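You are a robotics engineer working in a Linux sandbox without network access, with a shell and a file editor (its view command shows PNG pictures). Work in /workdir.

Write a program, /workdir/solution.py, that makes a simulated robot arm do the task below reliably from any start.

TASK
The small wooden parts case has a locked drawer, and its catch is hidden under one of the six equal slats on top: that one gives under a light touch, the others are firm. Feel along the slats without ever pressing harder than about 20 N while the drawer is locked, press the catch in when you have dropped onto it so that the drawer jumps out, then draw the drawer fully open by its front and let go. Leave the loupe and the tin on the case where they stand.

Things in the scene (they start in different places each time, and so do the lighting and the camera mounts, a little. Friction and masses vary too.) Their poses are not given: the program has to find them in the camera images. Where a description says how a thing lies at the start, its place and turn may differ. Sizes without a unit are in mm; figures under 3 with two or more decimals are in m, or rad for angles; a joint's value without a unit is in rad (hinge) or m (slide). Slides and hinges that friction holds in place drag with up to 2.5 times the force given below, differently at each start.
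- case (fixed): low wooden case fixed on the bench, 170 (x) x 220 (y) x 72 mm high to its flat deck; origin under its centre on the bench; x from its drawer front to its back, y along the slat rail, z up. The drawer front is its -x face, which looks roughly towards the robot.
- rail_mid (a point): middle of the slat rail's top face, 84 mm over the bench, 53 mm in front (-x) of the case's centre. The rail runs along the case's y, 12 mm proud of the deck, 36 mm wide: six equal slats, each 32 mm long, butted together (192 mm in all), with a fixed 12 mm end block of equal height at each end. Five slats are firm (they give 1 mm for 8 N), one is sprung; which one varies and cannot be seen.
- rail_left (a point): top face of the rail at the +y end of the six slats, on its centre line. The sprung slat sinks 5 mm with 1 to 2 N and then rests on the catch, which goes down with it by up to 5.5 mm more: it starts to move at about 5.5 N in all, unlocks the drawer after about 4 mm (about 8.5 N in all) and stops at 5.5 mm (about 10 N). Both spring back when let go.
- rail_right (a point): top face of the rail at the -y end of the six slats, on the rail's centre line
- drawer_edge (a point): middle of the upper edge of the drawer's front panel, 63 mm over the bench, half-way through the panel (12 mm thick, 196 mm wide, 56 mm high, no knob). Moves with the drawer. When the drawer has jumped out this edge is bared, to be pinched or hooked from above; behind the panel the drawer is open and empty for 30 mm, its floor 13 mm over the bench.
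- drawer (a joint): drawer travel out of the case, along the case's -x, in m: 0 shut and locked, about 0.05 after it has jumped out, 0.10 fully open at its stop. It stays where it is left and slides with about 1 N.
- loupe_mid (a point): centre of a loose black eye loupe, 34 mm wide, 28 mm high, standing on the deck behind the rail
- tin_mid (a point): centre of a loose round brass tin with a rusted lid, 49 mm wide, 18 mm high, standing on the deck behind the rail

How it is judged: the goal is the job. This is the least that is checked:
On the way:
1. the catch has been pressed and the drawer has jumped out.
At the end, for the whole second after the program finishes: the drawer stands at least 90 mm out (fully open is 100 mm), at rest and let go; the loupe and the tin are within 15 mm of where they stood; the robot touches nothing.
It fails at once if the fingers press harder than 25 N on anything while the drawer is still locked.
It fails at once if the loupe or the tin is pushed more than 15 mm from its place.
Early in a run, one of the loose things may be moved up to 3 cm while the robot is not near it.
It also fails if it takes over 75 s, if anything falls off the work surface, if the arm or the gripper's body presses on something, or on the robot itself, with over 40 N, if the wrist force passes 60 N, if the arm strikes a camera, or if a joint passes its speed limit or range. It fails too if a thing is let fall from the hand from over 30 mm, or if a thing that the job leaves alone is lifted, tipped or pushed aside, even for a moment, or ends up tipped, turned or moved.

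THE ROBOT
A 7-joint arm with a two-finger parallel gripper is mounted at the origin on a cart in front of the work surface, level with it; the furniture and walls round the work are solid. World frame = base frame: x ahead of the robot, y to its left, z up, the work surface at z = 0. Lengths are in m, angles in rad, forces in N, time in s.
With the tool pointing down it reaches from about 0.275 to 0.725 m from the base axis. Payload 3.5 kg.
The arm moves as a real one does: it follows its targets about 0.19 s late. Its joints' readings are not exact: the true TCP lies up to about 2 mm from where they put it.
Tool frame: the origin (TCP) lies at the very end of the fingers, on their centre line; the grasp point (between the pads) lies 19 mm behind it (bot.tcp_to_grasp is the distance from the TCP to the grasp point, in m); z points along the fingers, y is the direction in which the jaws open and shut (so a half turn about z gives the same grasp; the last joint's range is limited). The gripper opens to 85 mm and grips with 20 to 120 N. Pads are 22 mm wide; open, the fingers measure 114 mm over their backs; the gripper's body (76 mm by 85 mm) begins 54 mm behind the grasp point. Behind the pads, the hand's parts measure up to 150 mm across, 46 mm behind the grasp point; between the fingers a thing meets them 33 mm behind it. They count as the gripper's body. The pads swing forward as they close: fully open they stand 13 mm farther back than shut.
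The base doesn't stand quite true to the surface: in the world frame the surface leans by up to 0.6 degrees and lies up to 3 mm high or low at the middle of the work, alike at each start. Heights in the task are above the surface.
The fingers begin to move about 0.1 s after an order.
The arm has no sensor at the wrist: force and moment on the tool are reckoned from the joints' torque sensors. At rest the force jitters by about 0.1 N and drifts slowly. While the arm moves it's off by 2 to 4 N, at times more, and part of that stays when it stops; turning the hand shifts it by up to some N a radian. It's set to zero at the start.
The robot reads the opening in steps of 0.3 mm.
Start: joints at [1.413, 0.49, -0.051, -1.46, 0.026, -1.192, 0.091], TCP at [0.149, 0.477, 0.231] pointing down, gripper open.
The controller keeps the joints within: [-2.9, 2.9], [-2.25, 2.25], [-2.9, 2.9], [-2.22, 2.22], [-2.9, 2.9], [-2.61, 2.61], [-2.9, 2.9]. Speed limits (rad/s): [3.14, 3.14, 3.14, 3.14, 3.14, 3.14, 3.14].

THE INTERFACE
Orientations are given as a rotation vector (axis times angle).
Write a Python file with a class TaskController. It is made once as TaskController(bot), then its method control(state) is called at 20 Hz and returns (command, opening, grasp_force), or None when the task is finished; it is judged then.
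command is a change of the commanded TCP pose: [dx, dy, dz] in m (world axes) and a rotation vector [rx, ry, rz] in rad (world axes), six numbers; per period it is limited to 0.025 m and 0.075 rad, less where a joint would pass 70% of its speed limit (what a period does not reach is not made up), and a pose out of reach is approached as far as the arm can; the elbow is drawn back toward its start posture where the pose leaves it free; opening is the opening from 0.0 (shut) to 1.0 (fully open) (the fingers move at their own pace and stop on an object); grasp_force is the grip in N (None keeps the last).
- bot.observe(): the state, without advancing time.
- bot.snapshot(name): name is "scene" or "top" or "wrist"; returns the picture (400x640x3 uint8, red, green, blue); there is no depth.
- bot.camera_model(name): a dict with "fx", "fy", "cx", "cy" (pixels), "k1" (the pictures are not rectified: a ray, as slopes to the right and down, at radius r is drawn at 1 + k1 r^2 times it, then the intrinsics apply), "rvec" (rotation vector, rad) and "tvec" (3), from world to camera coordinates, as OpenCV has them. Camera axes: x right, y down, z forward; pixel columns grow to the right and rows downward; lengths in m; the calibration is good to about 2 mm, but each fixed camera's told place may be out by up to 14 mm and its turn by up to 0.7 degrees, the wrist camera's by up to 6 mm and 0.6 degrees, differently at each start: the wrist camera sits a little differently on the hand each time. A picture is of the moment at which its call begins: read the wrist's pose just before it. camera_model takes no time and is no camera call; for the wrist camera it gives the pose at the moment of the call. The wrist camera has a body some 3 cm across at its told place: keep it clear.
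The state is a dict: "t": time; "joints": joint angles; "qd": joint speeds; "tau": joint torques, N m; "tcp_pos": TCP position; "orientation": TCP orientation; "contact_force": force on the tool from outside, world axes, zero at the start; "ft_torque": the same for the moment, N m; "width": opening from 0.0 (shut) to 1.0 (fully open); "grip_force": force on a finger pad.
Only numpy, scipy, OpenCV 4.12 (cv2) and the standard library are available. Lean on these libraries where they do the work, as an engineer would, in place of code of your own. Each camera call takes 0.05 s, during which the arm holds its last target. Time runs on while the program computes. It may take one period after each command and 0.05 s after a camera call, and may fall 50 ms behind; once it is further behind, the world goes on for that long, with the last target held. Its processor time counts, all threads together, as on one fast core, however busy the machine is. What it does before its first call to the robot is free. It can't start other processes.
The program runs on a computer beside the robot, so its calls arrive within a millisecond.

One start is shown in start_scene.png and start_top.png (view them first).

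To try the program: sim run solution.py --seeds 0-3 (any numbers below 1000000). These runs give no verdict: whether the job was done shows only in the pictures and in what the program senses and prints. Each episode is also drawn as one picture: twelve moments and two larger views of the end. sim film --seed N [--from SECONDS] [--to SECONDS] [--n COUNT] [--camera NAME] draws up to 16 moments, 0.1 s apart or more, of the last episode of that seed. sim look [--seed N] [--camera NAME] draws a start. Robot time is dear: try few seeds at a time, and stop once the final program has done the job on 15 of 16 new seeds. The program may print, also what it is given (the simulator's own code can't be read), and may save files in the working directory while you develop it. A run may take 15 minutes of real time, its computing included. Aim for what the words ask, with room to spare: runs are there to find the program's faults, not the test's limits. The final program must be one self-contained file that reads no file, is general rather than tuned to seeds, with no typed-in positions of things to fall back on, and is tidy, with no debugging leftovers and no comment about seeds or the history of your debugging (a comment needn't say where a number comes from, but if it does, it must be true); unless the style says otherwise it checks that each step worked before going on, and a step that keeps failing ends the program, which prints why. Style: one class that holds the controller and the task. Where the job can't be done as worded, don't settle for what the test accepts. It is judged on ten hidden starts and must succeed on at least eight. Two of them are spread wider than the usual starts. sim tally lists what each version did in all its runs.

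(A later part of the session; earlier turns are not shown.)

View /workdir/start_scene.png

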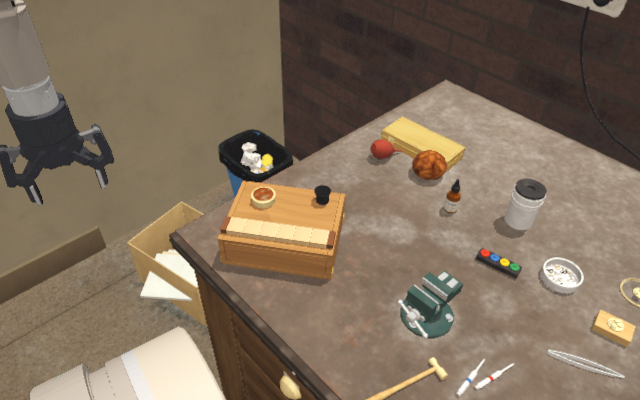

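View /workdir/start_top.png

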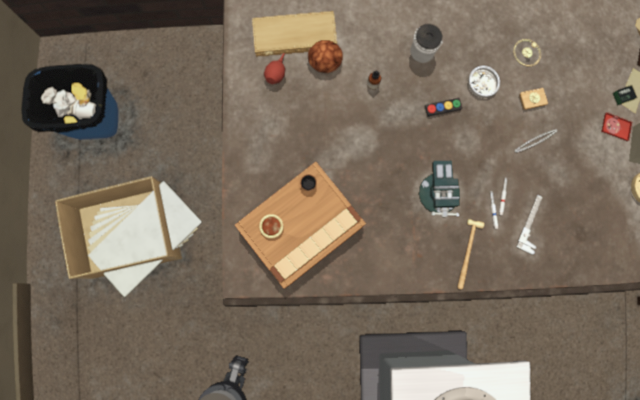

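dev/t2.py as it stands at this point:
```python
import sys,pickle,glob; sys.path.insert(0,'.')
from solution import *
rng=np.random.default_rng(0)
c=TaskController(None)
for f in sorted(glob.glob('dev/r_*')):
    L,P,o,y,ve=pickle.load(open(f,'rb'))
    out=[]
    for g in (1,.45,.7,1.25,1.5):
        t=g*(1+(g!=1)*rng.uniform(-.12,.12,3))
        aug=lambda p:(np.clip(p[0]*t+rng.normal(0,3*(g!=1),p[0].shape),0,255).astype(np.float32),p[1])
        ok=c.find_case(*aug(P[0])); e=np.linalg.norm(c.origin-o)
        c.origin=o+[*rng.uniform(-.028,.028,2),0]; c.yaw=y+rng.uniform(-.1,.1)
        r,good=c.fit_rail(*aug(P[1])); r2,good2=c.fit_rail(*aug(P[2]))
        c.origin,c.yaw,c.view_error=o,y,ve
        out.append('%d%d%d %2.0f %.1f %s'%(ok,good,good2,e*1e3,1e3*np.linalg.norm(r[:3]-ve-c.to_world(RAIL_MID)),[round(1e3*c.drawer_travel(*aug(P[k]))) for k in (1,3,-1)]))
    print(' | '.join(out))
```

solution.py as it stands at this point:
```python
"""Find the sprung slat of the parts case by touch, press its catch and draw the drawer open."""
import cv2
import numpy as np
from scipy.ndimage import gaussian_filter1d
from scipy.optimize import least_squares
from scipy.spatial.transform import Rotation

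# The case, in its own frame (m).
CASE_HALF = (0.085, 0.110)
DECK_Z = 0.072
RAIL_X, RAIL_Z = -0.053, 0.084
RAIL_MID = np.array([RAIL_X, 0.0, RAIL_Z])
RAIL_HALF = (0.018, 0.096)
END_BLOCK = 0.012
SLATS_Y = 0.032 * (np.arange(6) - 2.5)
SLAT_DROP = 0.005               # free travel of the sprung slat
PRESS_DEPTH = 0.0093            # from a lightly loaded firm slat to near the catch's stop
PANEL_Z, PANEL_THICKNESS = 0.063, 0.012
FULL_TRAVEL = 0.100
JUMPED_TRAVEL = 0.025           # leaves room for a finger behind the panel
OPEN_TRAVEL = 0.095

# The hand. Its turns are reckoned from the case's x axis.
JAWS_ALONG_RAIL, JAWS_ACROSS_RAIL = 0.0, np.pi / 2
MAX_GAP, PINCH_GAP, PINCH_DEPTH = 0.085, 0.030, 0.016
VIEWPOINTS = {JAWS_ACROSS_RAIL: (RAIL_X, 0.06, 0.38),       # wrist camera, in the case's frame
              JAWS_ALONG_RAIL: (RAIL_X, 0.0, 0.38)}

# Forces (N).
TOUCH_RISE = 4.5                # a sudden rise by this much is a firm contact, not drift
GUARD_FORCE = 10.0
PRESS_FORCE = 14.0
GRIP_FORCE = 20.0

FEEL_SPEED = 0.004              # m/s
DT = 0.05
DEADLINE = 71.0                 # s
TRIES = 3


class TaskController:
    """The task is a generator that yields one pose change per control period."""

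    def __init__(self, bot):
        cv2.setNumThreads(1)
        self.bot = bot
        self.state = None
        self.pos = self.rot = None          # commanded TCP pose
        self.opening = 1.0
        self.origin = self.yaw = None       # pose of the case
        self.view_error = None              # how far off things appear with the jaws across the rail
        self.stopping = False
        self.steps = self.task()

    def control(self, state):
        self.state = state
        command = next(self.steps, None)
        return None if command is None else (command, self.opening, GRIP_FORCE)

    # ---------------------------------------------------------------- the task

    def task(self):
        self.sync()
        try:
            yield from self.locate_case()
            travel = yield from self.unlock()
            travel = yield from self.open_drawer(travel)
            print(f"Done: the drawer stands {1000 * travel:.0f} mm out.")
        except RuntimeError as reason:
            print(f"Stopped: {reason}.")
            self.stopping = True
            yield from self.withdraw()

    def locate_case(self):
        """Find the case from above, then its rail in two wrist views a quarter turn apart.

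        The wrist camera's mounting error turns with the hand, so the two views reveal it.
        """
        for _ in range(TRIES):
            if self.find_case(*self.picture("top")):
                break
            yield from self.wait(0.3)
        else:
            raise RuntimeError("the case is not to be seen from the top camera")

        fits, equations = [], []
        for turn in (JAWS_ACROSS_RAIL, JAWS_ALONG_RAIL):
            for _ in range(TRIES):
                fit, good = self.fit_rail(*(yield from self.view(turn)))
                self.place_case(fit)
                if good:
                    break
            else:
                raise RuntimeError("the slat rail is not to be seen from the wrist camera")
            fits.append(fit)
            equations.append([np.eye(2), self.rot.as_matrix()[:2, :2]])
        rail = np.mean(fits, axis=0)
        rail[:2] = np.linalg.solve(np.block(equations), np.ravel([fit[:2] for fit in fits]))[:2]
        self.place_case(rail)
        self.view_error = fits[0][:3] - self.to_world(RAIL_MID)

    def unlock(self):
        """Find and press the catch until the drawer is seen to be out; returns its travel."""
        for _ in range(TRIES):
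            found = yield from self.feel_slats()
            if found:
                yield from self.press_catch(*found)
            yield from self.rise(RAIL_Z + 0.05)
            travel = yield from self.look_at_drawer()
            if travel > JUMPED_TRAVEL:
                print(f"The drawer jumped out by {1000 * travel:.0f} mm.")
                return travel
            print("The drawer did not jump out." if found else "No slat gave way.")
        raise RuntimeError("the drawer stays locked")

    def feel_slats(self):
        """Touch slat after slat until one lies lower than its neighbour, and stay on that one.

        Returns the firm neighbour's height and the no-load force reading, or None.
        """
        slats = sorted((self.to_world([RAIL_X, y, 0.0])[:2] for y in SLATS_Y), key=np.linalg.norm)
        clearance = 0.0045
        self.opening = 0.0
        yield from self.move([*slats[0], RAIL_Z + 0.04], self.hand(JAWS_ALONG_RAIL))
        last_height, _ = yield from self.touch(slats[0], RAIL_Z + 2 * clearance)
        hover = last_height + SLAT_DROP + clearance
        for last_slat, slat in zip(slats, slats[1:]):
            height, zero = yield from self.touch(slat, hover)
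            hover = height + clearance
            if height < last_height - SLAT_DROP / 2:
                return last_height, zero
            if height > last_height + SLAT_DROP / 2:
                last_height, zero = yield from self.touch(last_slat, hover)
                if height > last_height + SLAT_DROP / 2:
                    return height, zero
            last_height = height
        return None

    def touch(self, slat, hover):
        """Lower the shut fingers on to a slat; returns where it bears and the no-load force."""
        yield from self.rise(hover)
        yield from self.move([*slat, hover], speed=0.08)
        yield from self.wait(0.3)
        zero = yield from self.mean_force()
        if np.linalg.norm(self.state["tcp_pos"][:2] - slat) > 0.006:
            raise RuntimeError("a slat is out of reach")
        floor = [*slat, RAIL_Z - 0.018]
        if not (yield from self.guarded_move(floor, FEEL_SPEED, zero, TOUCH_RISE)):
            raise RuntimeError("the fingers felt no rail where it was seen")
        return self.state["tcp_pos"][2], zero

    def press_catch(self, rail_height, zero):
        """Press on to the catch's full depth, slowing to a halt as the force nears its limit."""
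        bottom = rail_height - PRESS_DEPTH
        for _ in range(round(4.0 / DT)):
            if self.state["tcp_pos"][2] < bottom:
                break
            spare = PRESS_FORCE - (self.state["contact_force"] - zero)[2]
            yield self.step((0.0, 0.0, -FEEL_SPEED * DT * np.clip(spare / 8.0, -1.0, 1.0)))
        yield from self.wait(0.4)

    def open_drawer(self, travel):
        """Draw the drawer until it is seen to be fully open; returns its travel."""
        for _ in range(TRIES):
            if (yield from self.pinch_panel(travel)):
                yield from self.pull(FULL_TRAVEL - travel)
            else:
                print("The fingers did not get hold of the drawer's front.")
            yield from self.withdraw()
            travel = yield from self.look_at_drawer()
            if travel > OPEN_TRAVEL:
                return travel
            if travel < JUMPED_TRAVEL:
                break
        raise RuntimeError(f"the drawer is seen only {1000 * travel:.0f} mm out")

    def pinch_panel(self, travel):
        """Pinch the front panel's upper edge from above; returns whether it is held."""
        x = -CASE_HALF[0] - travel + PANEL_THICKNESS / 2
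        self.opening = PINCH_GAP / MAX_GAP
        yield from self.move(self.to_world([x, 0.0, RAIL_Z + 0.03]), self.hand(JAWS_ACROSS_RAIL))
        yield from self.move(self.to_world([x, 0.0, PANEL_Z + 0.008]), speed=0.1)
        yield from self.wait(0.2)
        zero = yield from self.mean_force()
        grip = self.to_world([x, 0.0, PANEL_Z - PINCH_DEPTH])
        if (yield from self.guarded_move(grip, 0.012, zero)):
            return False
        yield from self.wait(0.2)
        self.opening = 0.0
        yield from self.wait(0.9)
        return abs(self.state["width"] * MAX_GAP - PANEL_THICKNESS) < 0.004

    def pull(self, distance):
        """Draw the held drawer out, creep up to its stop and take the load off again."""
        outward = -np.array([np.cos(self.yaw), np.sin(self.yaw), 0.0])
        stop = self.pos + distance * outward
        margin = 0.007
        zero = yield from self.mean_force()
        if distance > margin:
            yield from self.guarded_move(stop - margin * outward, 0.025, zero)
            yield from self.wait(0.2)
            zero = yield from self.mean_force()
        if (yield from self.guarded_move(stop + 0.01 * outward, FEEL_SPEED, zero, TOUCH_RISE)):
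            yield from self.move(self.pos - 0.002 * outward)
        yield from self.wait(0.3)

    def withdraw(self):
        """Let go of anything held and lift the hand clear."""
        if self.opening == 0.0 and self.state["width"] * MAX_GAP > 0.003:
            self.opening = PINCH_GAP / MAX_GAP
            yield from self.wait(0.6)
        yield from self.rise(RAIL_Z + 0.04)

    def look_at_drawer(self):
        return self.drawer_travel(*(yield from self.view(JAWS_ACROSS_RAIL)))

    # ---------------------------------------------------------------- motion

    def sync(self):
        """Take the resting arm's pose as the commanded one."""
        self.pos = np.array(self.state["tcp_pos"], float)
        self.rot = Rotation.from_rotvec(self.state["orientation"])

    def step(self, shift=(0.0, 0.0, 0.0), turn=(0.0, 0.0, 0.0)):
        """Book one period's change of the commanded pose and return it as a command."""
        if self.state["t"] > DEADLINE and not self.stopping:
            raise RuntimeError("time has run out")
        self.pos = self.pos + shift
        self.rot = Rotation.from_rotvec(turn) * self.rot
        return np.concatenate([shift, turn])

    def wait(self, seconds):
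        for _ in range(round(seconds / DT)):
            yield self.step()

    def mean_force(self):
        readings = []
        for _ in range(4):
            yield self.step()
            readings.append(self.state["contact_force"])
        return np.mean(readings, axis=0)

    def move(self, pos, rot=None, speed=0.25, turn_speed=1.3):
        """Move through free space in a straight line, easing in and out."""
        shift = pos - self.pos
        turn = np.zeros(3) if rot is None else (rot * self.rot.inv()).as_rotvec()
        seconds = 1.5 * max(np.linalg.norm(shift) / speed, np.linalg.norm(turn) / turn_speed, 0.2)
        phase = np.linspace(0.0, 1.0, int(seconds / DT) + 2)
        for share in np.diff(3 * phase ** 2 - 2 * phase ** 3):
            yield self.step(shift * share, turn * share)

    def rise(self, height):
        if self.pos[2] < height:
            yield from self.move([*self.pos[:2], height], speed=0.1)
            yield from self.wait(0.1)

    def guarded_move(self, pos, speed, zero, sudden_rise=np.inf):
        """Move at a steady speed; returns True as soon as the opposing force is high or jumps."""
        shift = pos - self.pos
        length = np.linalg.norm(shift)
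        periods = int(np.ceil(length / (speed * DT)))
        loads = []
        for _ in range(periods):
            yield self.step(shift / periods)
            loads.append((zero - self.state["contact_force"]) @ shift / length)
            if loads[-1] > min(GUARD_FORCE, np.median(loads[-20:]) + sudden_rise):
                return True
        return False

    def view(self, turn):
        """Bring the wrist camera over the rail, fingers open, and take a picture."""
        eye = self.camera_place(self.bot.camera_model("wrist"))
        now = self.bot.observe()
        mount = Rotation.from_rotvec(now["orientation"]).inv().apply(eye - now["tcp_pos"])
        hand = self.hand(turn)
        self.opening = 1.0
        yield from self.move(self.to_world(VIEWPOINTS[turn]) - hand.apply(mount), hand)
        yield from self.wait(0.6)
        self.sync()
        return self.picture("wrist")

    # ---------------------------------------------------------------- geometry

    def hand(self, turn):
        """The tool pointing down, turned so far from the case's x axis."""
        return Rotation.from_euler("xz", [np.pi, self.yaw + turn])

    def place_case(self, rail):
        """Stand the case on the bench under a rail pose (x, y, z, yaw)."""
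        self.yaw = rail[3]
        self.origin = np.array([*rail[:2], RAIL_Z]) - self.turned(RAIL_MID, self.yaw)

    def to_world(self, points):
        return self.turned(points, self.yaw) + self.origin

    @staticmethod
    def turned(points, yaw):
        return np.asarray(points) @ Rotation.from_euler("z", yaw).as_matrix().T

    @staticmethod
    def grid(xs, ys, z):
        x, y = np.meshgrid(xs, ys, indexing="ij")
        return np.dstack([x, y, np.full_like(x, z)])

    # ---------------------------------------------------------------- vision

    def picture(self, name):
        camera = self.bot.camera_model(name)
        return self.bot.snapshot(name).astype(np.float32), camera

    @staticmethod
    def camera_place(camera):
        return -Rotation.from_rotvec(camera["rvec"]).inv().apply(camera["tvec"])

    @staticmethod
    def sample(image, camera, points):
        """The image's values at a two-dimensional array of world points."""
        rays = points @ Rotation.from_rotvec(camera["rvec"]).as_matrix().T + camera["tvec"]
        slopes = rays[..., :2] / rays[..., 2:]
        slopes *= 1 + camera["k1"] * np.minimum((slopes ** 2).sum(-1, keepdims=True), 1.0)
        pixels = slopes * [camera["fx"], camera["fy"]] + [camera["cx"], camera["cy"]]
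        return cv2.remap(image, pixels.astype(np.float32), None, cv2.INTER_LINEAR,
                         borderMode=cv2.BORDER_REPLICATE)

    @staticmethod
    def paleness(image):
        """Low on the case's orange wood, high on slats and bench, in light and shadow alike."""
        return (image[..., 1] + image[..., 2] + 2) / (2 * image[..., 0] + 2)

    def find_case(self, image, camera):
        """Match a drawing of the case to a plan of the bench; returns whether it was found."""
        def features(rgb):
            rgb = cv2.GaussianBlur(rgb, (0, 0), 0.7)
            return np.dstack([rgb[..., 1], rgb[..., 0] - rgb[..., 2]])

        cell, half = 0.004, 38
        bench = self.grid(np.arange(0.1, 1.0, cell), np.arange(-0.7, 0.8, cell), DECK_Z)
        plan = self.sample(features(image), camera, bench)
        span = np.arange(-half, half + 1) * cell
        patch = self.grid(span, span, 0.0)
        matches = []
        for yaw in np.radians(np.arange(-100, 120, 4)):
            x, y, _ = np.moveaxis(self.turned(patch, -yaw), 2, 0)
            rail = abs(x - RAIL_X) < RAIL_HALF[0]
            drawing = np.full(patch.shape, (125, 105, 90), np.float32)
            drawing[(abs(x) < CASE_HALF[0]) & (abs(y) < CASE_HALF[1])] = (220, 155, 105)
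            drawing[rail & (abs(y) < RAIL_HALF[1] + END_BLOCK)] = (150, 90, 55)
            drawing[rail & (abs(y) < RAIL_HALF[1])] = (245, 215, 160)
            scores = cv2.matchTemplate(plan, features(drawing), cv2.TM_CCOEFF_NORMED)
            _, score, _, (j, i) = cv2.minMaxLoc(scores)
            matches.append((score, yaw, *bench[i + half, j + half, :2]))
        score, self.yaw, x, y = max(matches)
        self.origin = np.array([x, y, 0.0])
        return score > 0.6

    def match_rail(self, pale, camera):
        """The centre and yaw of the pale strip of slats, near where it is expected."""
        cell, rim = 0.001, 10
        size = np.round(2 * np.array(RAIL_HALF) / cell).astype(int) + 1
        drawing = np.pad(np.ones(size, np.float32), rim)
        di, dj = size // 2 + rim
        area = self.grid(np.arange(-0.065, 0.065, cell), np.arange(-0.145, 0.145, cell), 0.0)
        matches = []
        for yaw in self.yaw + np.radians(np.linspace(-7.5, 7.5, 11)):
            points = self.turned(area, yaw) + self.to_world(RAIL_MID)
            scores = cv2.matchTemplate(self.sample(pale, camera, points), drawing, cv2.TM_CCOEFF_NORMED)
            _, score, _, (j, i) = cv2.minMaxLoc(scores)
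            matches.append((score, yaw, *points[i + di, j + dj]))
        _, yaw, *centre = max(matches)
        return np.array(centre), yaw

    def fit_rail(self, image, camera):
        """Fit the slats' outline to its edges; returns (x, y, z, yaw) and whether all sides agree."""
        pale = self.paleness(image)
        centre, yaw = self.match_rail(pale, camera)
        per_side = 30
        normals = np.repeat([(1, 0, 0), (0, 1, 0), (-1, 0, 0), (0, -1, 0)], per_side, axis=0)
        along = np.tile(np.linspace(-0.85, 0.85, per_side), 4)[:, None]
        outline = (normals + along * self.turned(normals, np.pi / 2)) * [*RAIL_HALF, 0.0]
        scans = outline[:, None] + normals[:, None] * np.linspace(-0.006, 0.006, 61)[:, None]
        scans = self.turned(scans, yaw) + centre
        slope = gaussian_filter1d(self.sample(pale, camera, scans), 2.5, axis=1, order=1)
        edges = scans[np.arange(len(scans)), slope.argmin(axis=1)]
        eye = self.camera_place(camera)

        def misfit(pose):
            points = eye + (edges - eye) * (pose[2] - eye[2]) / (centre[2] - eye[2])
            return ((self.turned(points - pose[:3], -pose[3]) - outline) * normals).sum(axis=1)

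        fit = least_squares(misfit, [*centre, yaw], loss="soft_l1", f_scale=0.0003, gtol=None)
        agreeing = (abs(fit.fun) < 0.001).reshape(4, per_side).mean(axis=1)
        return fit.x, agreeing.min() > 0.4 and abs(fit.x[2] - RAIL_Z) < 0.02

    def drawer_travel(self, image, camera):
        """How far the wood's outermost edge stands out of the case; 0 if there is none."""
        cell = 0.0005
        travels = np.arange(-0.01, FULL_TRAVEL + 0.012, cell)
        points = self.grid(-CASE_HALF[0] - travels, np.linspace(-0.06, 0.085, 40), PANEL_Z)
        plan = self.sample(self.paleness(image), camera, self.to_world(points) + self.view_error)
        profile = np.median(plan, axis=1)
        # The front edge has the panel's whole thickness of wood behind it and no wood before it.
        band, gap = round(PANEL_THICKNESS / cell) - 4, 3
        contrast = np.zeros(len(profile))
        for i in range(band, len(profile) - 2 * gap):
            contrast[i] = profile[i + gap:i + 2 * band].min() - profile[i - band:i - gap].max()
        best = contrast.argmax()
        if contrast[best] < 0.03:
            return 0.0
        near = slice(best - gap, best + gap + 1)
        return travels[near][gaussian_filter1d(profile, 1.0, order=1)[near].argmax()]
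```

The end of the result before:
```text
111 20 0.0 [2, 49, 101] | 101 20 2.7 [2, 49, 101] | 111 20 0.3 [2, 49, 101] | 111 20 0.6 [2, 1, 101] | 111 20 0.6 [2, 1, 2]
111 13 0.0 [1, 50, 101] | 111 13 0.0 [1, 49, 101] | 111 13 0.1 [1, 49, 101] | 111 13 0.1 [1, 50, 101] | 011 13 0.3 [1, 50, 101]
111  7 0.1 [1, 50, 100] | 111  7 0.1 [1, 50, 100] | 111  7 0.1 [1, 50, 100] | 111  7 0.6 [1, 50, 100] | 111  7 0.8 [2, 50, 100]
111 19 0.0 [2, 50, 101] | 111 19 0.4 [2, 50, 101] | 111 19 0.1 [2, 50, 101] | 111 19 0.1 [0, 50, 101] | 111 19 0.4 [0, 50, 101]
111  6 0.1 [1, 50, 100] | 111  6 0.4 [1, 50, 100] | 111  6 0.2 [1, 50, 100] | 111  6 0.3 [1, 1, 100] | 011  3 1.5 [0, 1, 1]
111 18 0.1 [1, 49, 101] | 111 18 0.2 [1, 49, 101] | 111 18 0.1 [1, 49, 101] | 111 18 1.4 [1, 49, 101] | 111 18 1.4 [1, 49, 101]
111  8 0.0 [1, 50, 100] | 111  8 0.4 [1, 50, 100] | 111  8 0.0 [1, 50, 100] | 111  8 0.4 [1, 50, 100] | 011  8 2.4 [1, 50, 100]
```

```bash
cd /workdir; cat > dev/t3.py <<'E'
import sys,pickle,glob; sys.path.insert(0,'.')
from solution import *
c=TaskController(None)
for name,feat in (('pale',c.paleness),('B/R',lambda i:(i[...,2]+1)/(i[...,0]+1))):
  print(name); rng=np.random.default_rng(0)
  for f in sorted(glob.glob('dev/r_*')):
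    L,P,o,y,ve=pickle.load(open(f,'rb')); c.origin,c.yaw=o,y; out=[]
    for g in (1,.45,.7,1.25,1.5):
        t=g*(1+(g!=1)*rng.uniform(-.12,.12,3)); tr=[];fa=[]
        for k,true in ((1,.001),(3,.05),(-1,.1005)):
            im=np.clip(P[k][0]*t+rng.normal(0,3*(g!=1),P[k][0].shape),0,255).astype(np.float32)
            T=np.arange(-.01,.112,.0005)
            p=np.median(c.sample(feat(im),P[k][1],c.to_world(c.grid(-.085-T,np.linspace(-.06,.085,40),PANEL_Z))+ve),1)
            C=np.zeros(len(p))
            for i in range(20,len(p)-6): C[i]=p[i+3:i+40].min()-p[i-20:i-3].max()
            if k!=1: tr.append(C[abs(T-true)<.003].max())
            fa.append(C[T>true+.004].max())
        out.append('true %.3f false %.3f'%(min(tr),max(fa)))
    print(' | '.join(out))
E
python3 dev/t3.py
```

```text
pale
true 0.264 false 0.006 | true 0.228 false 0.000 | true 0.253 false 0.002 | true 0.184 false 0.002 | true 0.070 false 0.007
true 0.272 false 0.004 | true 0.267 false 0.000 | true 0.256 false 0.000 | true 0.241 false 0.000 | true 0.228 false 0.000
true 0.289 false 0.000 | true 0.276 false 0.000 | true 0.258 false 0.000 | true 0.272 false 0.000 | true 0.228 false 0.000
true 0.239 false 0.017 | true 0.258 false 0.000 | true 0.231 false 0.001 | true 0.244 false 0.007 | true 0.230 false 0.012
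true 0.263 false 0.000 | true 0.256 false 0.000 | true 0.215 false 0.000 | true 0.165 false 0.000 | true -0.003 false 0.000
true 0.314 false 0.000 | true 0.289 false 0.000 | true 0.279 false 0.000 | true 0.306 false 0.000 | true 0.135 false 0.000
true 0.291 false 0.000 | true 0.276 false 0.000 | true 0.317 false 0.000 | true 0.264 false 0.000 | true 0.264 false 0.000
B/R
true 0.337 false 0.007 | true 0.295 false 0.000 | true 0.334 false 0.002 | true 0.268 false 0.003 | true 0.205 false 0.006
true 0.347 false 0.006 | true 0.339 false 0.000 | true 0.345 false 0.000 | true 0.328 false 0.001 | true 0.322 false 0.004
true 0.381 false 0.000 | true 0.338 false 0.000 | true 0.362 false 0.000 | true 0.359 false 0.000 | true 0.335 false 0.000
true 0.319 false 0.020 | true 0.354 false 0.000 | true 0.326 false 0.008 | true 0.343 false 0.007 | true 0.307 false 0.010
true 0.359 false 0.000 | true 0.376 false 0.000 | true 0.288 false 0.000 | true 0.311 false 0.000 | true 0.192 false 0.000
true 0.403 false 0.000 | true 0.373 false 0.000 | true 0.371 false 0.000 | true 0.395 false 0.000 | true 0.270 false 0.000
true 0.365 false 0.000 | true 0.358 false 0.000 | true 0.420 false 0.000 | true 0.304 false 0.000 | true 0.332 false 0.000
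```

```bash
cd /workdir; python3 - <<'E'
s=open('solution.py').read()
i=s.index("        plan = self.sample(self.paleness(image), camera, self.to_world(points) + self.view_error)")
s=s[:i]+'''        plan = self.sample(image, camera, self.to_world(points) + self.view_error)
        greyness = np.median((plan[..., 2] + 1) / (plan[..., 0] + 1), axis=1)
        # The front edge has a band of wood behind it and no wood before it.
        band, gap = round(0.010 / cell), 3
        edges = [i for i in range(band, len(travels) - 2 * gap)
                 if greyness[i + gap:i + 2 * band].min() - greyness[i - band:i - gap].max() > 0.08]
        if not edges:
            return 0.0
        near = slice(edges[-1] - 3 * gap, edges[-1] + gap)
        return travels[near][gaussian_filter1d(greyness, 1.0, order=1)[near].argmax()]
'''
s=s.replace("return score > 0.6","return score > 0.45")
open('solution.py','w').write(s)
E
python3 dev/t2.py; sed -n 1,175p solution.py
```

```text
111 20 0.0 [2, 49, 101] | 101 20 2.7 [2, 49, 101] | 111 20 0.3 [2, 49, 101] | 111 20 0.6 [2, 49, 101] | 111 20 0.6 [2, 49, 101]
111 13 0.0 [1, 50, 101] | 111 13 0.0 [1, 49, 101] | 111 13 0.1 [1, 49, 101] | 111 13 0.1 [1, 50, 101] | 111 13 0.3 [1, 50, 101]
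111  7 0.1 [2, 50, 100] | 111  7 0.1 [2, 50, 100] | 111  7 0.1 [2, 50, 100] | 111  7 0.6 [2, 50, 100] | 111  7 0.8 [2, 50, 100]
111 19 0.0 [2, 50, 101] | 111 19 0.4 [2, 50, 101] | 111 19 0.1 [2, 50, 101] | 111 19 0.1 [2, 50, 101] | 111 19 0.4 [2, 50, 101]
111  6 0.1 [1, 50, 100] | 111  6 0.4 [1, 50, 100] | 111  6 0.2 [1, 50, 100] | 111  6 0.3 [1, 50, 100] | 011  3 1.5 [1, 50, 100]
111 18 0.1 [1, 49, 101] | 111 18 0.2 [1, 49, 101] | 111 18 0.1 [1, 49, 101] | 111 18 1.4 [1, 49, 101] | 111 18 1.4 [1, 49, 101]
111  8 0.0 [1, 50, 100] | 111  8 0.4 [1, 50, 100] | 111  8 0.0 [1, 50, 100] | 111  8 0.4 [1, 50, 100] | 011  8 2.4 [1, 50, 100]
"""Find the sprung slat of the parts case by touch, press its catch and draw the drawer open."""
import cv2
import numpy as np
from scipy.ndimage import gaussian_filter1d
from scipy.optimize import least_squares
from scipy.spatial.transform import Rotation

# The case, in its own frame (m).
CASE_HALF = (0.085, 0.110)
DECK_Z = 0.072
RAIL_X, RAIL_Z = -0.053, 0.084
RAIL_MID = np.array([RAIL_X, 0.0, RAIL_Z])
RAIL_HALF = (0.018, 0.096)
END_BLOCK = 0.012
SLATS_Y = 0.032 * (np.arange(6) - 2.5)
SLAT_DROP = 0.005               # free travel of the sprung slat
PRESS_DEPTH = 0.0093            # from a lightly loaded firm slat to near the catch's stop
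PANEL_Z, PANEL_THICKNESS = 0.063, 0.012
FULL_TRAVEL = 0.100
JUMPED_TRAVEL = 0.025           # leaves room for a finger behind the panel
OPEN_TRAVEL = 0.095

# The hand. Its turns are reckoned from the case's x axis.
JAWS_ALONG_RAIL, JAWS_ACROSS_RAIL = 0.0, np.pi / 2
MAX_GAP, PINCH_GAP, PINCH_DEPTH = 0.085, 0.030, 0.016
VIEWPOINTS = {JAWS_ACROSS_RAIL: (RAIL_X, 0.06, 0.38),       # wrist camera, in the case's frame
              JAWS_ALONG_RAIL: (RAIL_X, 0.0, 0.38)}

# Forces (N).
TOUCH_RISE = 4.5                # a sudden rise by this much is a firm contact, not drift
GUARD_FORCE = 10.0
PRESS_FORCE = 14.0
GRIP_FORCE = 20.0

FEEL_SPEED = 0.004              # m/s
DT = 0.05
DEADLINE = 71.0                 # s
TRIES = 3


class TaskController:
    """The task is a generator that yields one pose change per control period."""

    def __init__(self, bot):
        cv2.setNumThreads(1)
        self.bot = bot
        self.state = None
        self.pos = self.rot = None          # commanded TCP pose
        self.opening = 1.0
        self.origin = self.yaw = None       # pose of the case
        self.view_error = None              # how far off things appear with the jaws across the rail
        self.stopping = False
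        self.steps = self.task()

    def control(self, state):
        self.state = state
        command = next(self.steps, None)
        return None if command is None else (command, self.opening, GRIP_FORCE)

    # ---------------------------------------------------------------- the task

    def task(self):
        self.sync()
        try:
            yield from self.locate_case()
            travel = yield from self.unlock()
            travel = yield from self.open_drawer(travel)
            print(f"Done: the drawer stands {1000 * travel:.0f} mm out.")
        except RuntimeError as reason:
            print(f"Stopped: {reason}.")
            self.stopping = True
            yield from self.withdraw()

    def locate_case(self):
        """Find the case from above, then its rail in two wrist views a quarter turn apart.

        The wrist camera's mounting error turns with the hand, so the two views reveal it.
        """
        for _ in range(TRIES):
            if self.find_case(*self.picture("top")):
                break
            yield from self.wait(0.3)
        else:
            raise RuntimeError("the case is not to be seen from the top camera")

        fits, equations = [], []
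        for turn in (JAWS_ACROSS_RAIL, JAWS_ALONG_RAIL):
            for _ in range(TRIES):
                fit, good = self.fit_rail(*(yield from self.view(turn)))
                self.place_case(fit)
                if good:
                    break
            else:
                raise RuntimeError("the slat rail is not to be seen from the wrist camera")
            fits.append(fit)
            equations.append([np.eye(2), self.rot.as_matrix()[:2, :2]])
        rail = np.mean(fits, axis=0)
        rail[:2] = np.linalg.solve(np.block(equations), np.ravel([fit[:2] for fit in fits]))[:2]
        self.place_case(rail)
        self.view_error = fits[0][:3] - self.to_world(RAIL_MID)

    def unlock(self):
        """Find and press the catch until the drawer is seen to be out; returns its travel."""
        for _ in range(TRIES):
            found = yield from self.feel_slats()
            if found:
                yield from self.press_catch(*found)
            yield from self.rise(RAIL_Z + 0.05)
            travel = yield from self.look_at_drawer()
            if travel > JUMPED_TRAVEL:
                print(f"The drawer jumped out by {1000 * travel:.0f} mm.")
                return travel
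            print("The drawer did not jump out." if found else "No slat gave way.")
        raise RuntimeError("the drawer stays locked")

    def feel_slats(self):
        """Touch slat after slat until one lies lower than its neighbour, and stay on that one.

        Returns the firm neighbour's height and the no-load force reading, or None.
        """
        slats = sorted((self.to_world([RAIL_X, y, 0.0])[:2] for y in SLATS_Y), key=np.linalg.norm)
        clearance = 0.0045
        self.opening = 0.0
        yield from self.move([*slats[0], RAIL_Z + 0.04], self.hand(JAWS_ALONG_RAIL))
        last_height, _ = yield from self.touch(slats[0], RAIL_Z + 2 * clearance)
        hover = last_height + SLAT_DROP + clearance
        for last_slat, slat in zip(slats, slats[1:]):
            height, zero = yield from self.touch(slat, hover)
            hover = height + clearance
            if height < last_height - SLAT_DROP / 2:
                return last_height, zero
            if height > last_height + SLAT_DROP / 2:
                last_height, zero = yield from self.touch(last_slat, hover)
                if height > last_height + SLAT_DROP / 2:
                    return height, zero
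            last_height = height
        return None

    def touch(self, slat, hover):
        """Lower the shut fingers on to a slat; returns where it bears and the no-load force."""
        yield from self.rise(hover)
        yield from self.move([*slat, hover], speed=0.08)
        yield from self.wait(0.3)
        zero = yield from self.mean_force()
        if np.linalg.norm(self.state["tcp_pos"][:2] - slat) > 0.006:
            raise RuntimeError("a slat is out of reach")
        floor = [*slat, RAIL_Z - 0.018]
        if not (yield from self.guarded_move(floor, FEEL_SPEED, zero, TOUCH_RISE)):
            raise RuntimeError("the fingers felt no rail where it was seen")
        return self.state["tcp_pos"][2], zero

    def press_catch(self, rail_height, zero):
        """Press on to the catch's full depth, slowing to a halt as the force nears its limit."""
        bottom = rail_height - PRESS_DEPTH
        for _ in range(round(4.0 / DT)):
            if self.state["tcp_pos"][2] < bottom:
                break
            spare = PRESS_FORCE - (self.state["contact_force"] - zero)[2]
            yield self.step((0.0, 0.0, -FEEL_SPEED * DT * np.clip(spare / 8.0, -1.0, 1.0)))
        yield from self.wait(0.4)

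    def open_drawer(self, travel):
        """Draw the drawer until it is seen to be fully open; returns its travel."""
        for _ in range(TRIES):
            if (yield from self.pinch_panel(travel)):
                yield from self.pull(FULL_TRAVEL - travel)
            else:
                print("The fingers did not get hold of the drawer's front.")
            yield from self.withdraw()
            travel = yield from self.look_at_drawer()
            if travel > OPEN_TRAVEL:
                return travel
            if travel < JUMPED_TRAVEL:
                break
        raise RuntimeError(f"the drawer is seen only {1000 * travel:.0f} mm out")
```

```bash
cd /workdir; sim run solution.py --seeds 100-107
```

```text
seed 100: ran (39.25 s, 0.25 s of it while the program computed)
  peaks (forces smoothed over 0.04 s; joint_speed as a share of its limit): {'wrist_N': 16.13, 'joint_speed': 0.4}
  printed:
    The drawer jumped out by 51 mm.
    Done: the drawer stands 100 mm out.
seed 101: ran (40.4 s, 0.25 s of it while the program computed)
  peaks (forces smoothed over 0.04 s; joint_speed as a share of its limit): {'wrist_N': 12.63, 'joint_speed': 0.4}
  printed:
    The drawer jumped out by 50 mm.
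    Done: the drawer stands 100 mm out.
seed 102: ran (48.5 s, 0.25 s of it while the program computed)
  peaks (forces smoothed over 0.04 s; joint_speed as a share of its limit): {'wrist_N': 12.81, 'joint_speed': 0.4}
  printed:
    The drawer jumped out by 50 mm.
    Done: the drawer stands 100 mm out.
seed 103: ran (42.14 s, 0.24 s of it while the program computed)
  peaks (forces smoothed over 0.04 s; joint_speed as a share of its limit): {'wrist_N': 13.35, 'joint_speed': 0.38}
  printed:
    The drawer jumped out by 50 mm.
    Done: the drawer stands 100 mm out.
seed 104: ran (41.31 s, 0.26 s of it while the program computed)
  peaks (forces smoothed over 0.04 s; joint_speed as a share of its limit): {'wrist_N': 15.38, 'joint_speed': 0.39}
  printed:
    The drawer jumped out by 51 mm.
    Done: the drawer stands 101 mm out.
seed 105: ran (45.83 s, 0.28 s of it while the program computed)
  peaks (forces smoothed over 0.04 s; joint_speed as a share of its limit): {'wrist_N': 12.36, 'joint_speed': 0.39}
  printed:
    The drawer jumped out by 50 mm.
    Done: the drawer stands 101 mm out.
seed 106: ran (45.06 s, 0.26 s of it while the program computed)
  peaks (forces smoothed over 0.04 s; joint_speed as a share of its limit): {'wrist_N': 12.48, 'joint_speed': 0.4}
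  printed:
    The drawer jumped out by 50 mm.
    Done: the drawer stands 101 mm out.
seed 107: ran (48.35 s, 0.25 s of it while the program computed)
  peaks (forces smoothed over 0.04 s; joint_speed as a share of its limit): {'wrist_N': 12.49, 'joint_speed': 0.4}
  printed:
    The drawer jumped out by 50 mm.
    Done: the drawer stands 100 mm out.
seed 100 drawn, picture: /workdir/pics/film_19_100.png
seed 101 drawn, picture: /workdir/pics/film_19_101.png
seed 102 drawn, picture: /workdir/pics/film_19_102.png
seed 103 drawn, picture: /workdir/pics/film_19_103.png
seed 104 drawn, picture: /workdir/pics/film_19_104.png
seed 105 drawn, picture: /workdir/pics/film_19_105.png
seed 106 drawn, picture: /workdir/pics/film_19_106.png
seed 107 drawn, picture: /workdir/pics/film_19_107.png
8 run
```

```bash
cd /workdir; sim run solution.py --seeds 108-115 | grep -v drawn; python3 -c "
import cv2,numpy as np,glob
for n,rg in (('a',range(100,108)),('b',range(108,116))):
    T=[]
    for s in rg:
        im=cv2.imread(glob.glob(f'pics/film_*_{s}.png')[0])
        c=lambda r,k: cv2.resize(im[r*225+50:r*225+170,k*300+70:k*300+230],(280,210),interpolation=cv2.INTER_CUBIC)
        t=np.hstack([np.vstack([c(0,0),c(2,3)]),cv2.resize(im[675:,:600],(560,420))]); cv2.putText(t,str(s),(5,20),0,.7,(0,255,255),2); T.append(t)
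    cv2.imwrite(f'dev/{n}.png',np.vstack([np.hstack(T[2*k:2*k+2]) for k in range(4)]))"
```

View /workdir/dev/a.png

View /workdir/dev/b.png

```text
seed 108: ran (44.15 s, 0.25 s of it while the program computed)
  peaks (forces smoothed over 0.04 s; joint_speed as a share of its limit): {'wrist_N': 14.11, 'joint_speed': 0.4}
  printed:
    The drawer jumped out by 51 mm.
    Done: the drawer stands 100 mm out.
seed 109: ran (39.91 s, 0.26 s of it while the program computed)
  peaks (forces smoothed over 0.04 s; joint_speed as a share of its limit): {'wrist_N': 12.53, 'joint_speed': 0.4}
  printed:
    The drawer jumped out by 51 mm.
    Done: the drawer stands 100 mm out.
seed 110: ran (48.66 s, 0.26 s of it while the program computed)
  peaks (forces smoothed over 0.04 s; joint_speed as a share of its limit): {'wrist_N': 13.03, 'joint_speed': 0.38}
  printed:
    The drawer jumped out by 49 mm.
    Done: the drawer stands 100 mm out.
seed 111: ran (46.5 s, 0.25 s of it while the program computed)
  peaks (forces smoothed over 0.04 s; joint_speed as a share of its limit): {'wrist_N': 14.44, 'joint_speed': 0.4}
  printed:
    The drawer jumped out by 51 mm.
    Done: the drawer stands 101 mm out.
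seed 112: ran (48.19 s, 0.24 s of it while the program computed)
  peaks (forces smoothed over 0.04 s; joint_speed as a share of its limit): {'wrist_N': 13.2, 'joint_speed': 0.39}
  printed:
    The drawer jumped out by 45 mm.
    Done: the drawer stands 100 mm out.
seed 113: ran (50.95 s, 0.25 s of it while the program computed)
  peaks (forces smoothed over 0.04 s; joint_speed as a share of its limit): {'wrist_N': 12.5, 'joint_speed': 0.4}
  printed:
    The drawer jumped out by 88 mm.
    The fingers did not get hold of the drawer's front.
    The fingers did not get hold of the drawer's front.
    The fingers did not get hold of the drawer's front.
    Stopped: the drawer is seen only 88 mm out.
seed 114: ran (46.92 s, 0.27 s of it while the program computed)
  peaks (forces smoothed over 0.04 s; joint_speed as a share of its limit): {'wrist_N': 12.95, 'joint_speed': 0.41}
  printed:
    The drawer jumped out by 50 mm.
    Done: the drawer stands 100 mm out.
seed 115: ran (38.49 s, 0.24 s of it while the program computed)
  peaks (forces smoothed over 0.04 s; joint_speed as a share of its limit): {'wrist_N': 13.01, 'joint_speed': 0.4}
  printed:
    The drawer jumped out by 48 mm.
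    Done: the drawer stands 100 mm out.
8 run
```

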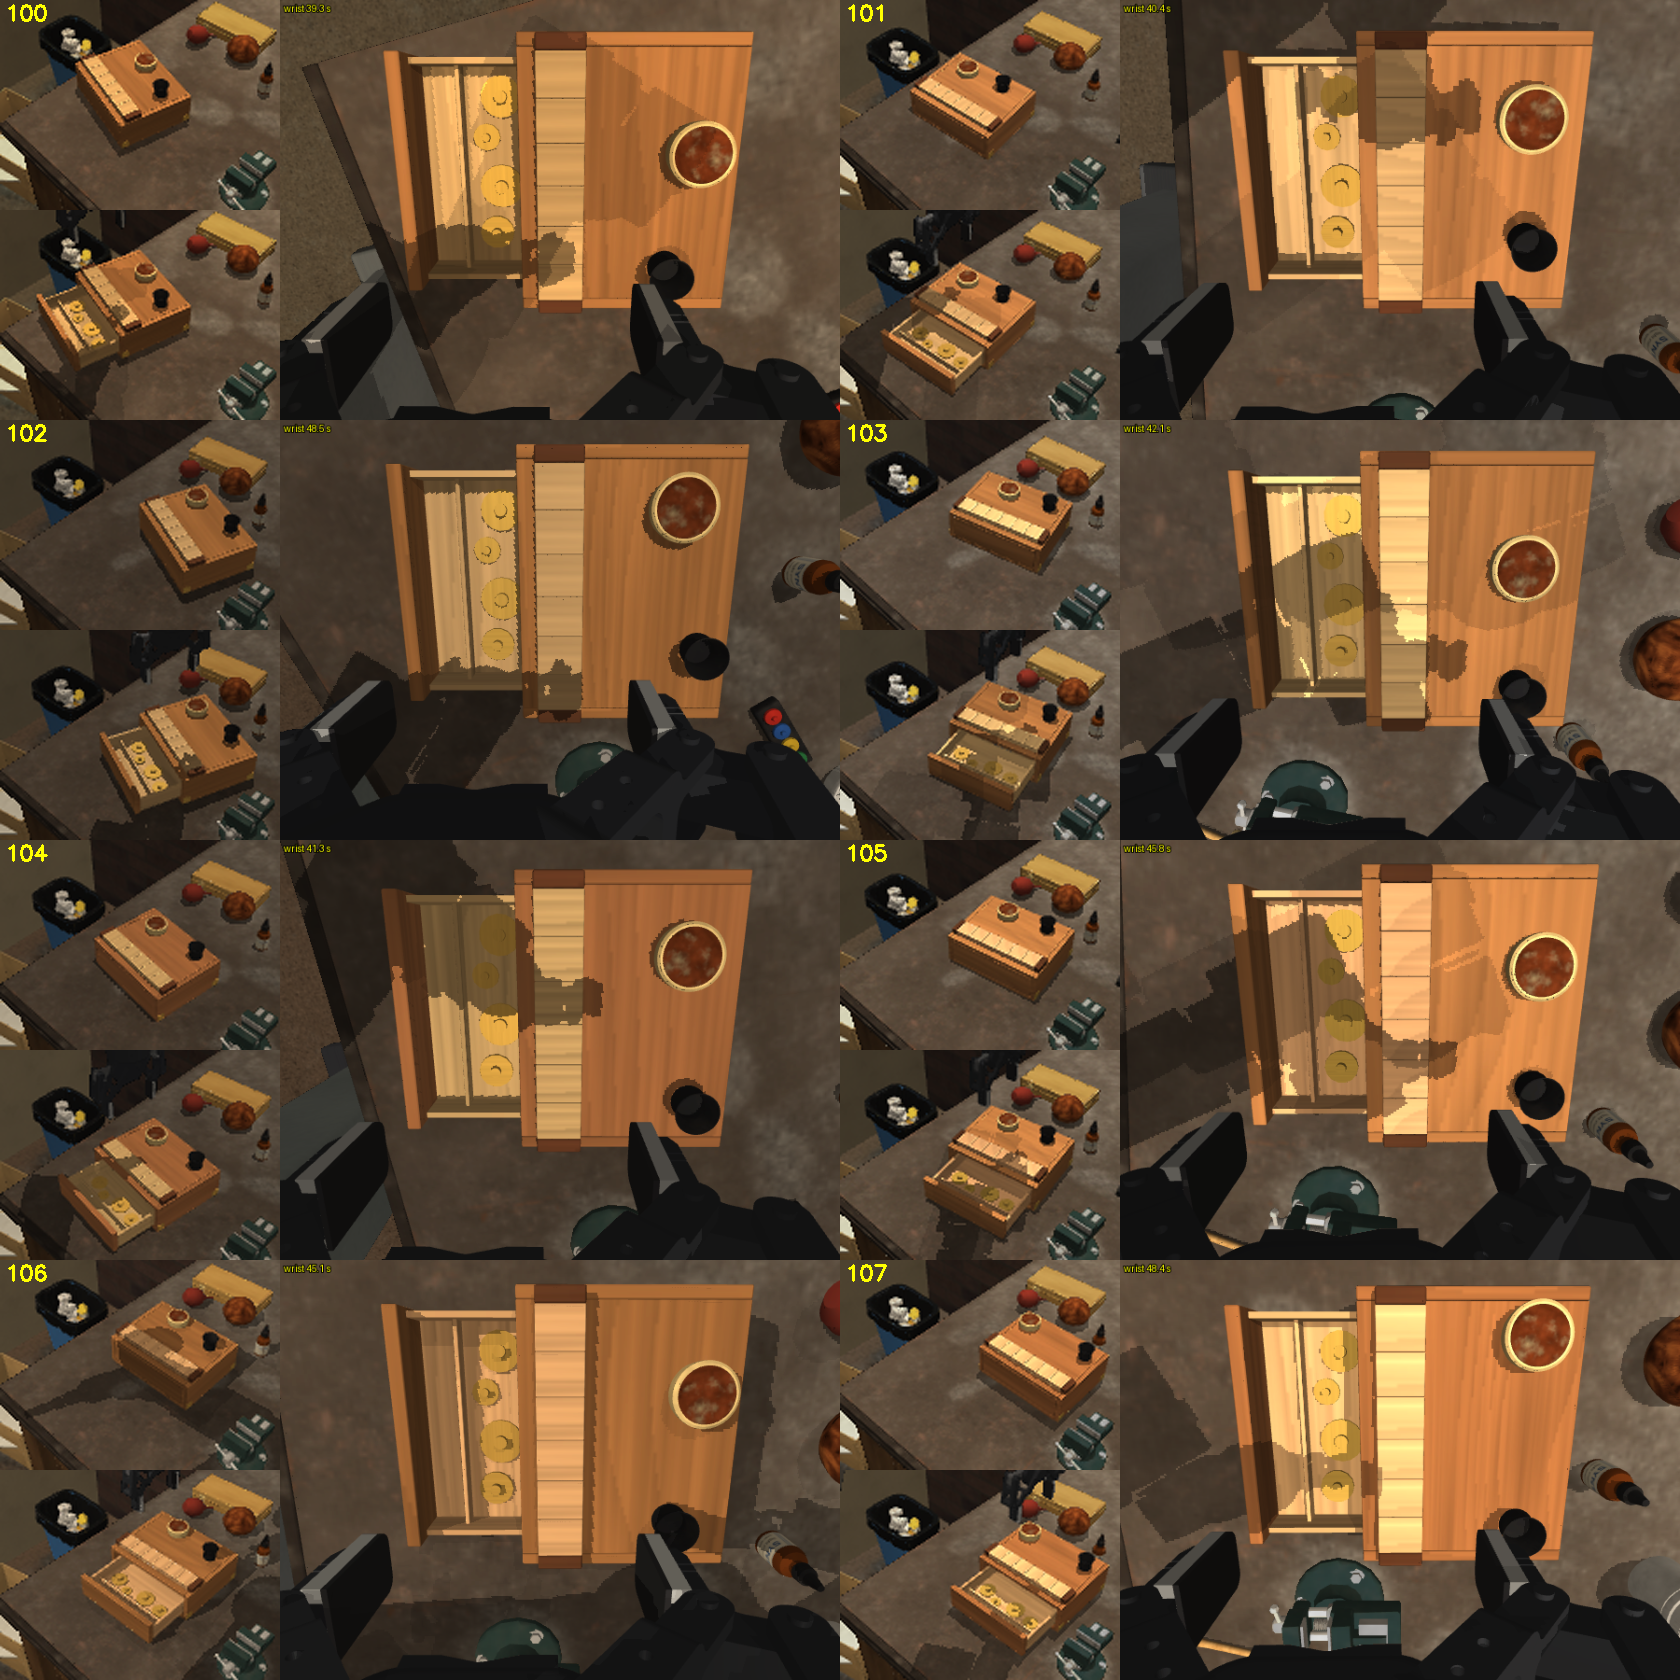

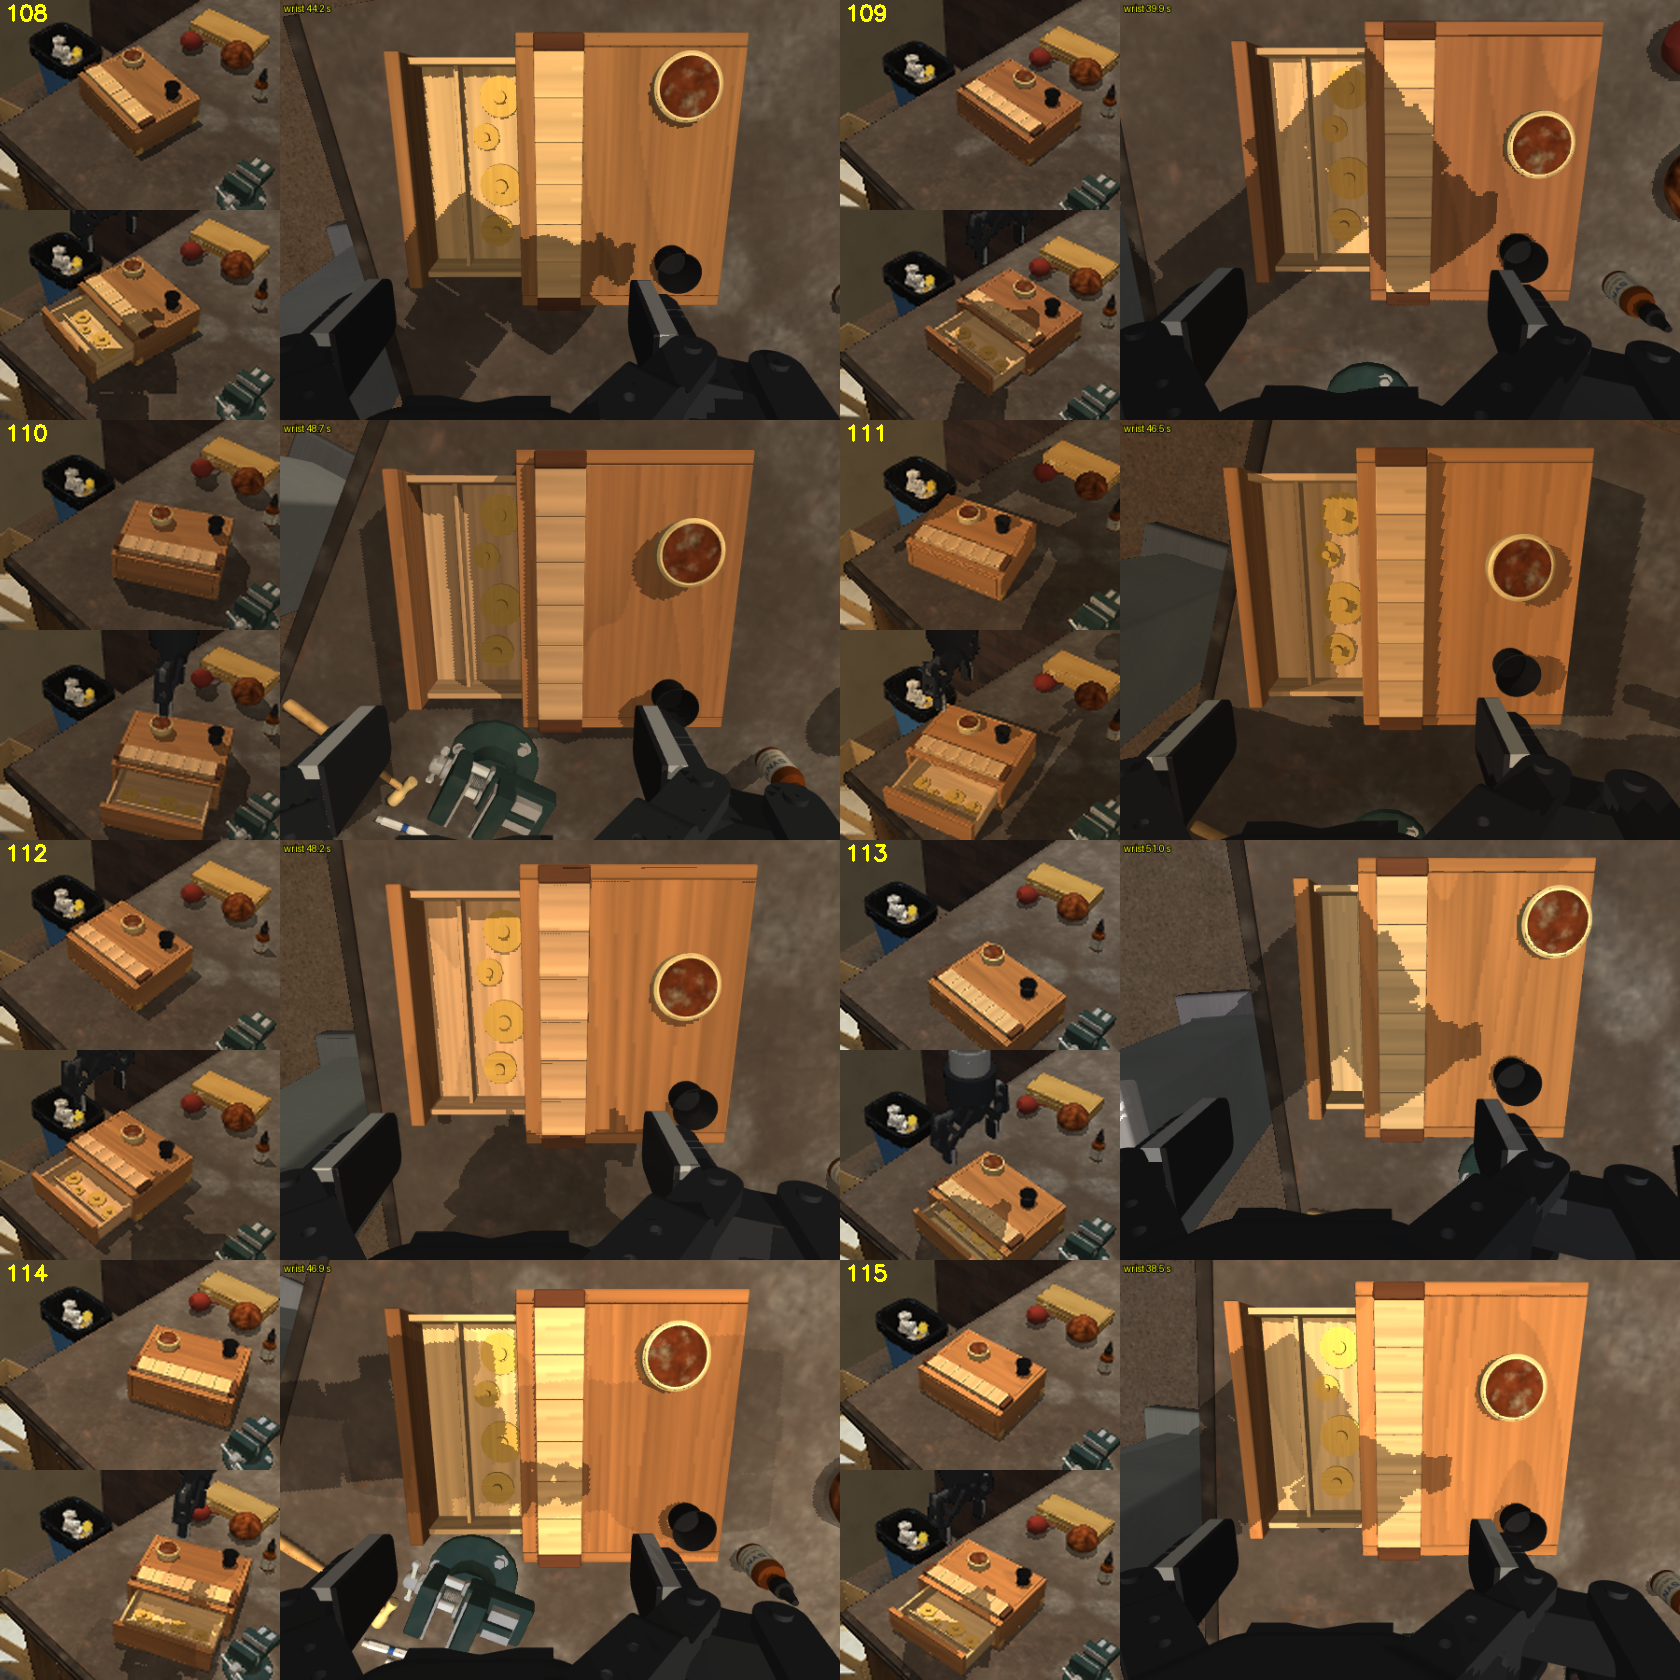

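```bash
cd /workdir; python3 - <<'E'
s=open('solution.py').read()
i=s.index("        # The front edge has a band"); j=s.index("        if not edges:")
s=s[:i]+'''        # The profile begins on the case itself, so its least grey stretch is the case's wood.
        wood = greyness < 1.6 * np.percentile(greyness, 5)
        # The front edge has a band of that wood behind it and only greyer things before it.
        band, gap = round(0.010 / cell), 3
        edges = [i for i in range(band, len(travels) - 2 * gap)
                 if wood[i - band:i - gap].mean() > 0.5
                 and greyness[i + gap:i + 2 * band].min() - greyness[i - band:i - gap].max() > 0.08]
'''+s[j:]
open('solution.py','w').write(s)
E
cat solution.py dev/tail.py > dev/logged.py; sim run dev/logged.py --seeds 113; python3 dev/t2.py
cat > dev/t4.py <<'E'
import sys,pickle,glob; sys.path.insert(0,'.')
from solution import *
c=TaskController(None)
for f in sorted(glob.glob('dev/r_*')):
    L,P,o,y,ve=pickle.load(open(f,'rb')); c.origin,c.yaw=o,y; out=[]
    for k,true in ((1,.001),(3,.05),(-1,.1005)):
        T=np.arange(-.01,.112,.0005)
        pl=c.sample(P[k][0].astype(np.float32),P[k][1],c.to_world(c.grid(-.085-T,np.linspace(-.06,.085,40),PANEL_Z))+ve)
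        g=np.median((pl[...,2]+1)/(pl[...,0]+1),1); g/=np.percentile(g,5)
        out.append('panel %.2f beyond %.2f'%(np.median(g[(T>true-.01)&(T<true-.002)]),g[T>true+.004].min()))
    print(f,' | '.join(out))
E
python3 dev/t4.py
```

```text
seed 113: ran (41.55 s, 0.25 s of it while the program computed)
  peaks (forces smoothed over 0.04 s; joint_speed as a share of its limit): {'wrist_N': 16.23, 'joint_speed': 0.4}
  printed:
    touch t 12.3 r 0.467 h 76.2
    touch t 15.4 r 0.481 h 80.6
    touch t 19.4 r 0.467 h 76.2
    press 2.7s depth 9.7 Fmax 13.3 Fend 10.4
    The drawer jumped out by 49 mm.
    pull want 51.0 got 52.4 width 11.2
    Done: the drawer stands 100 mm out.
    dev/r_499_229.pkl yaw -3 viewerr [ 2.2  5.1 -4. ]
seed 113 drawn, picture: /workdir/pics/film_28_113.png
1 run
111 11 0.1 [2, 49, 100] | 111 11 0.3 [2, 49, 100] | 111 11 0.2 [2, 49, 100] | 111 14 0.5 [2, 49, 100] | 111 14 0.5 [2, 49, 100]
111 20 0.0 [2, 49, 101] | 101 20 3.2 [2, 49, 101] | 111 20 0.7 [2, 49, 101] | 111 20 0.8 [2, 49, 101] | 111 20 1.1 [2, 49, 101]
111 13 0.1 [1, 50, 101] | 111 13 0.2 [1, 50, 101] | 111 13 0.2 [1, 50, 101] | 111 13 0.6 [1, 50, 101] | 111 13 0.2 [1, 50, 101]
111  7 0.1 [2, 50, 100] | 111  7 0.1 [2, 50, 100] | 111  7 0.0 [2, 50, 100] | 111  7 2.1 [2, 50, 100] | 111  7 1.6 [2, 50, 100]
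111 19 0.0 [2, 50, 101] | 111 19 0.6 [2, 50, 101] | 111 19 0.2 [2, 50, 101] | 111 19 0.1 [2, 50, 101] | 111 19 0.4 [2, 50, 101]
111  6 0.0 [1, 50, 100] | 111  6 0.3 [1, 50, 100] | 111  6 0.1 [1, 50, 100] | 111  6 0.5 [1, 50, 100] | 111  6 1.2 [1, 50, 100]
111 18 0.1 [1, 49, 101] | 111 18 0.2 [1, 49, 101] | 111 18 0.2 [1, 49, 101] | 111 18 1.6 [1, 49, 101] | 111 18 1.7 [1, 49, 101]
111  8 0.1 [1, 50, 100] | 111  8 0.1 [1, 50, 100] | 111  8 0.1 [1, 50, 100] | 111  8 0.2 [1, 50, 100] | 111  8 0.4 [1, 50, 100]
dev/r_499_229.pkl panel 1.00 beyond 2.33 | panel 1.00 beyond 2.32 | panel 1.16 beyond 3.70
dev/r_527_351.pkl panel 1.00 beyond 2.26 | panel 1.00 beyond 2.34 | panel 1.02 beyond 2.57
dev/r_564_302.pkl panel 1.00 beyond 1.99 | panel 1.00 beyond 2.15 | panel 1.12 beyond 2.53
dev/r_569_386.pkl panel 1.00 beyond 2.24 | panel 1.01 beyond 2.30 | panel 1.29 beyond 2.97
dev/r_609_255.pkl panel 1.00 beyond 2.01 | panel 1.00 beyond 2.08 | panel 1.00 beyond 2.38
dev/r_621_274.pkl panel 1.00 beyond 2.37 | panel 1.01 beyond 2.42 | panel 1.01 beyond 2.52
dev/r_627_345.pkl panel 1.00 beyond 2.14 | panel 1.00 beyond 2.25 | panel 1.20 beyond 2.77
dev/r_632_278.pkl panel 1.00 beyond 2.30 | panel 1.00 beyond 2.34 | panel 1.00 beyond 2.45
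```

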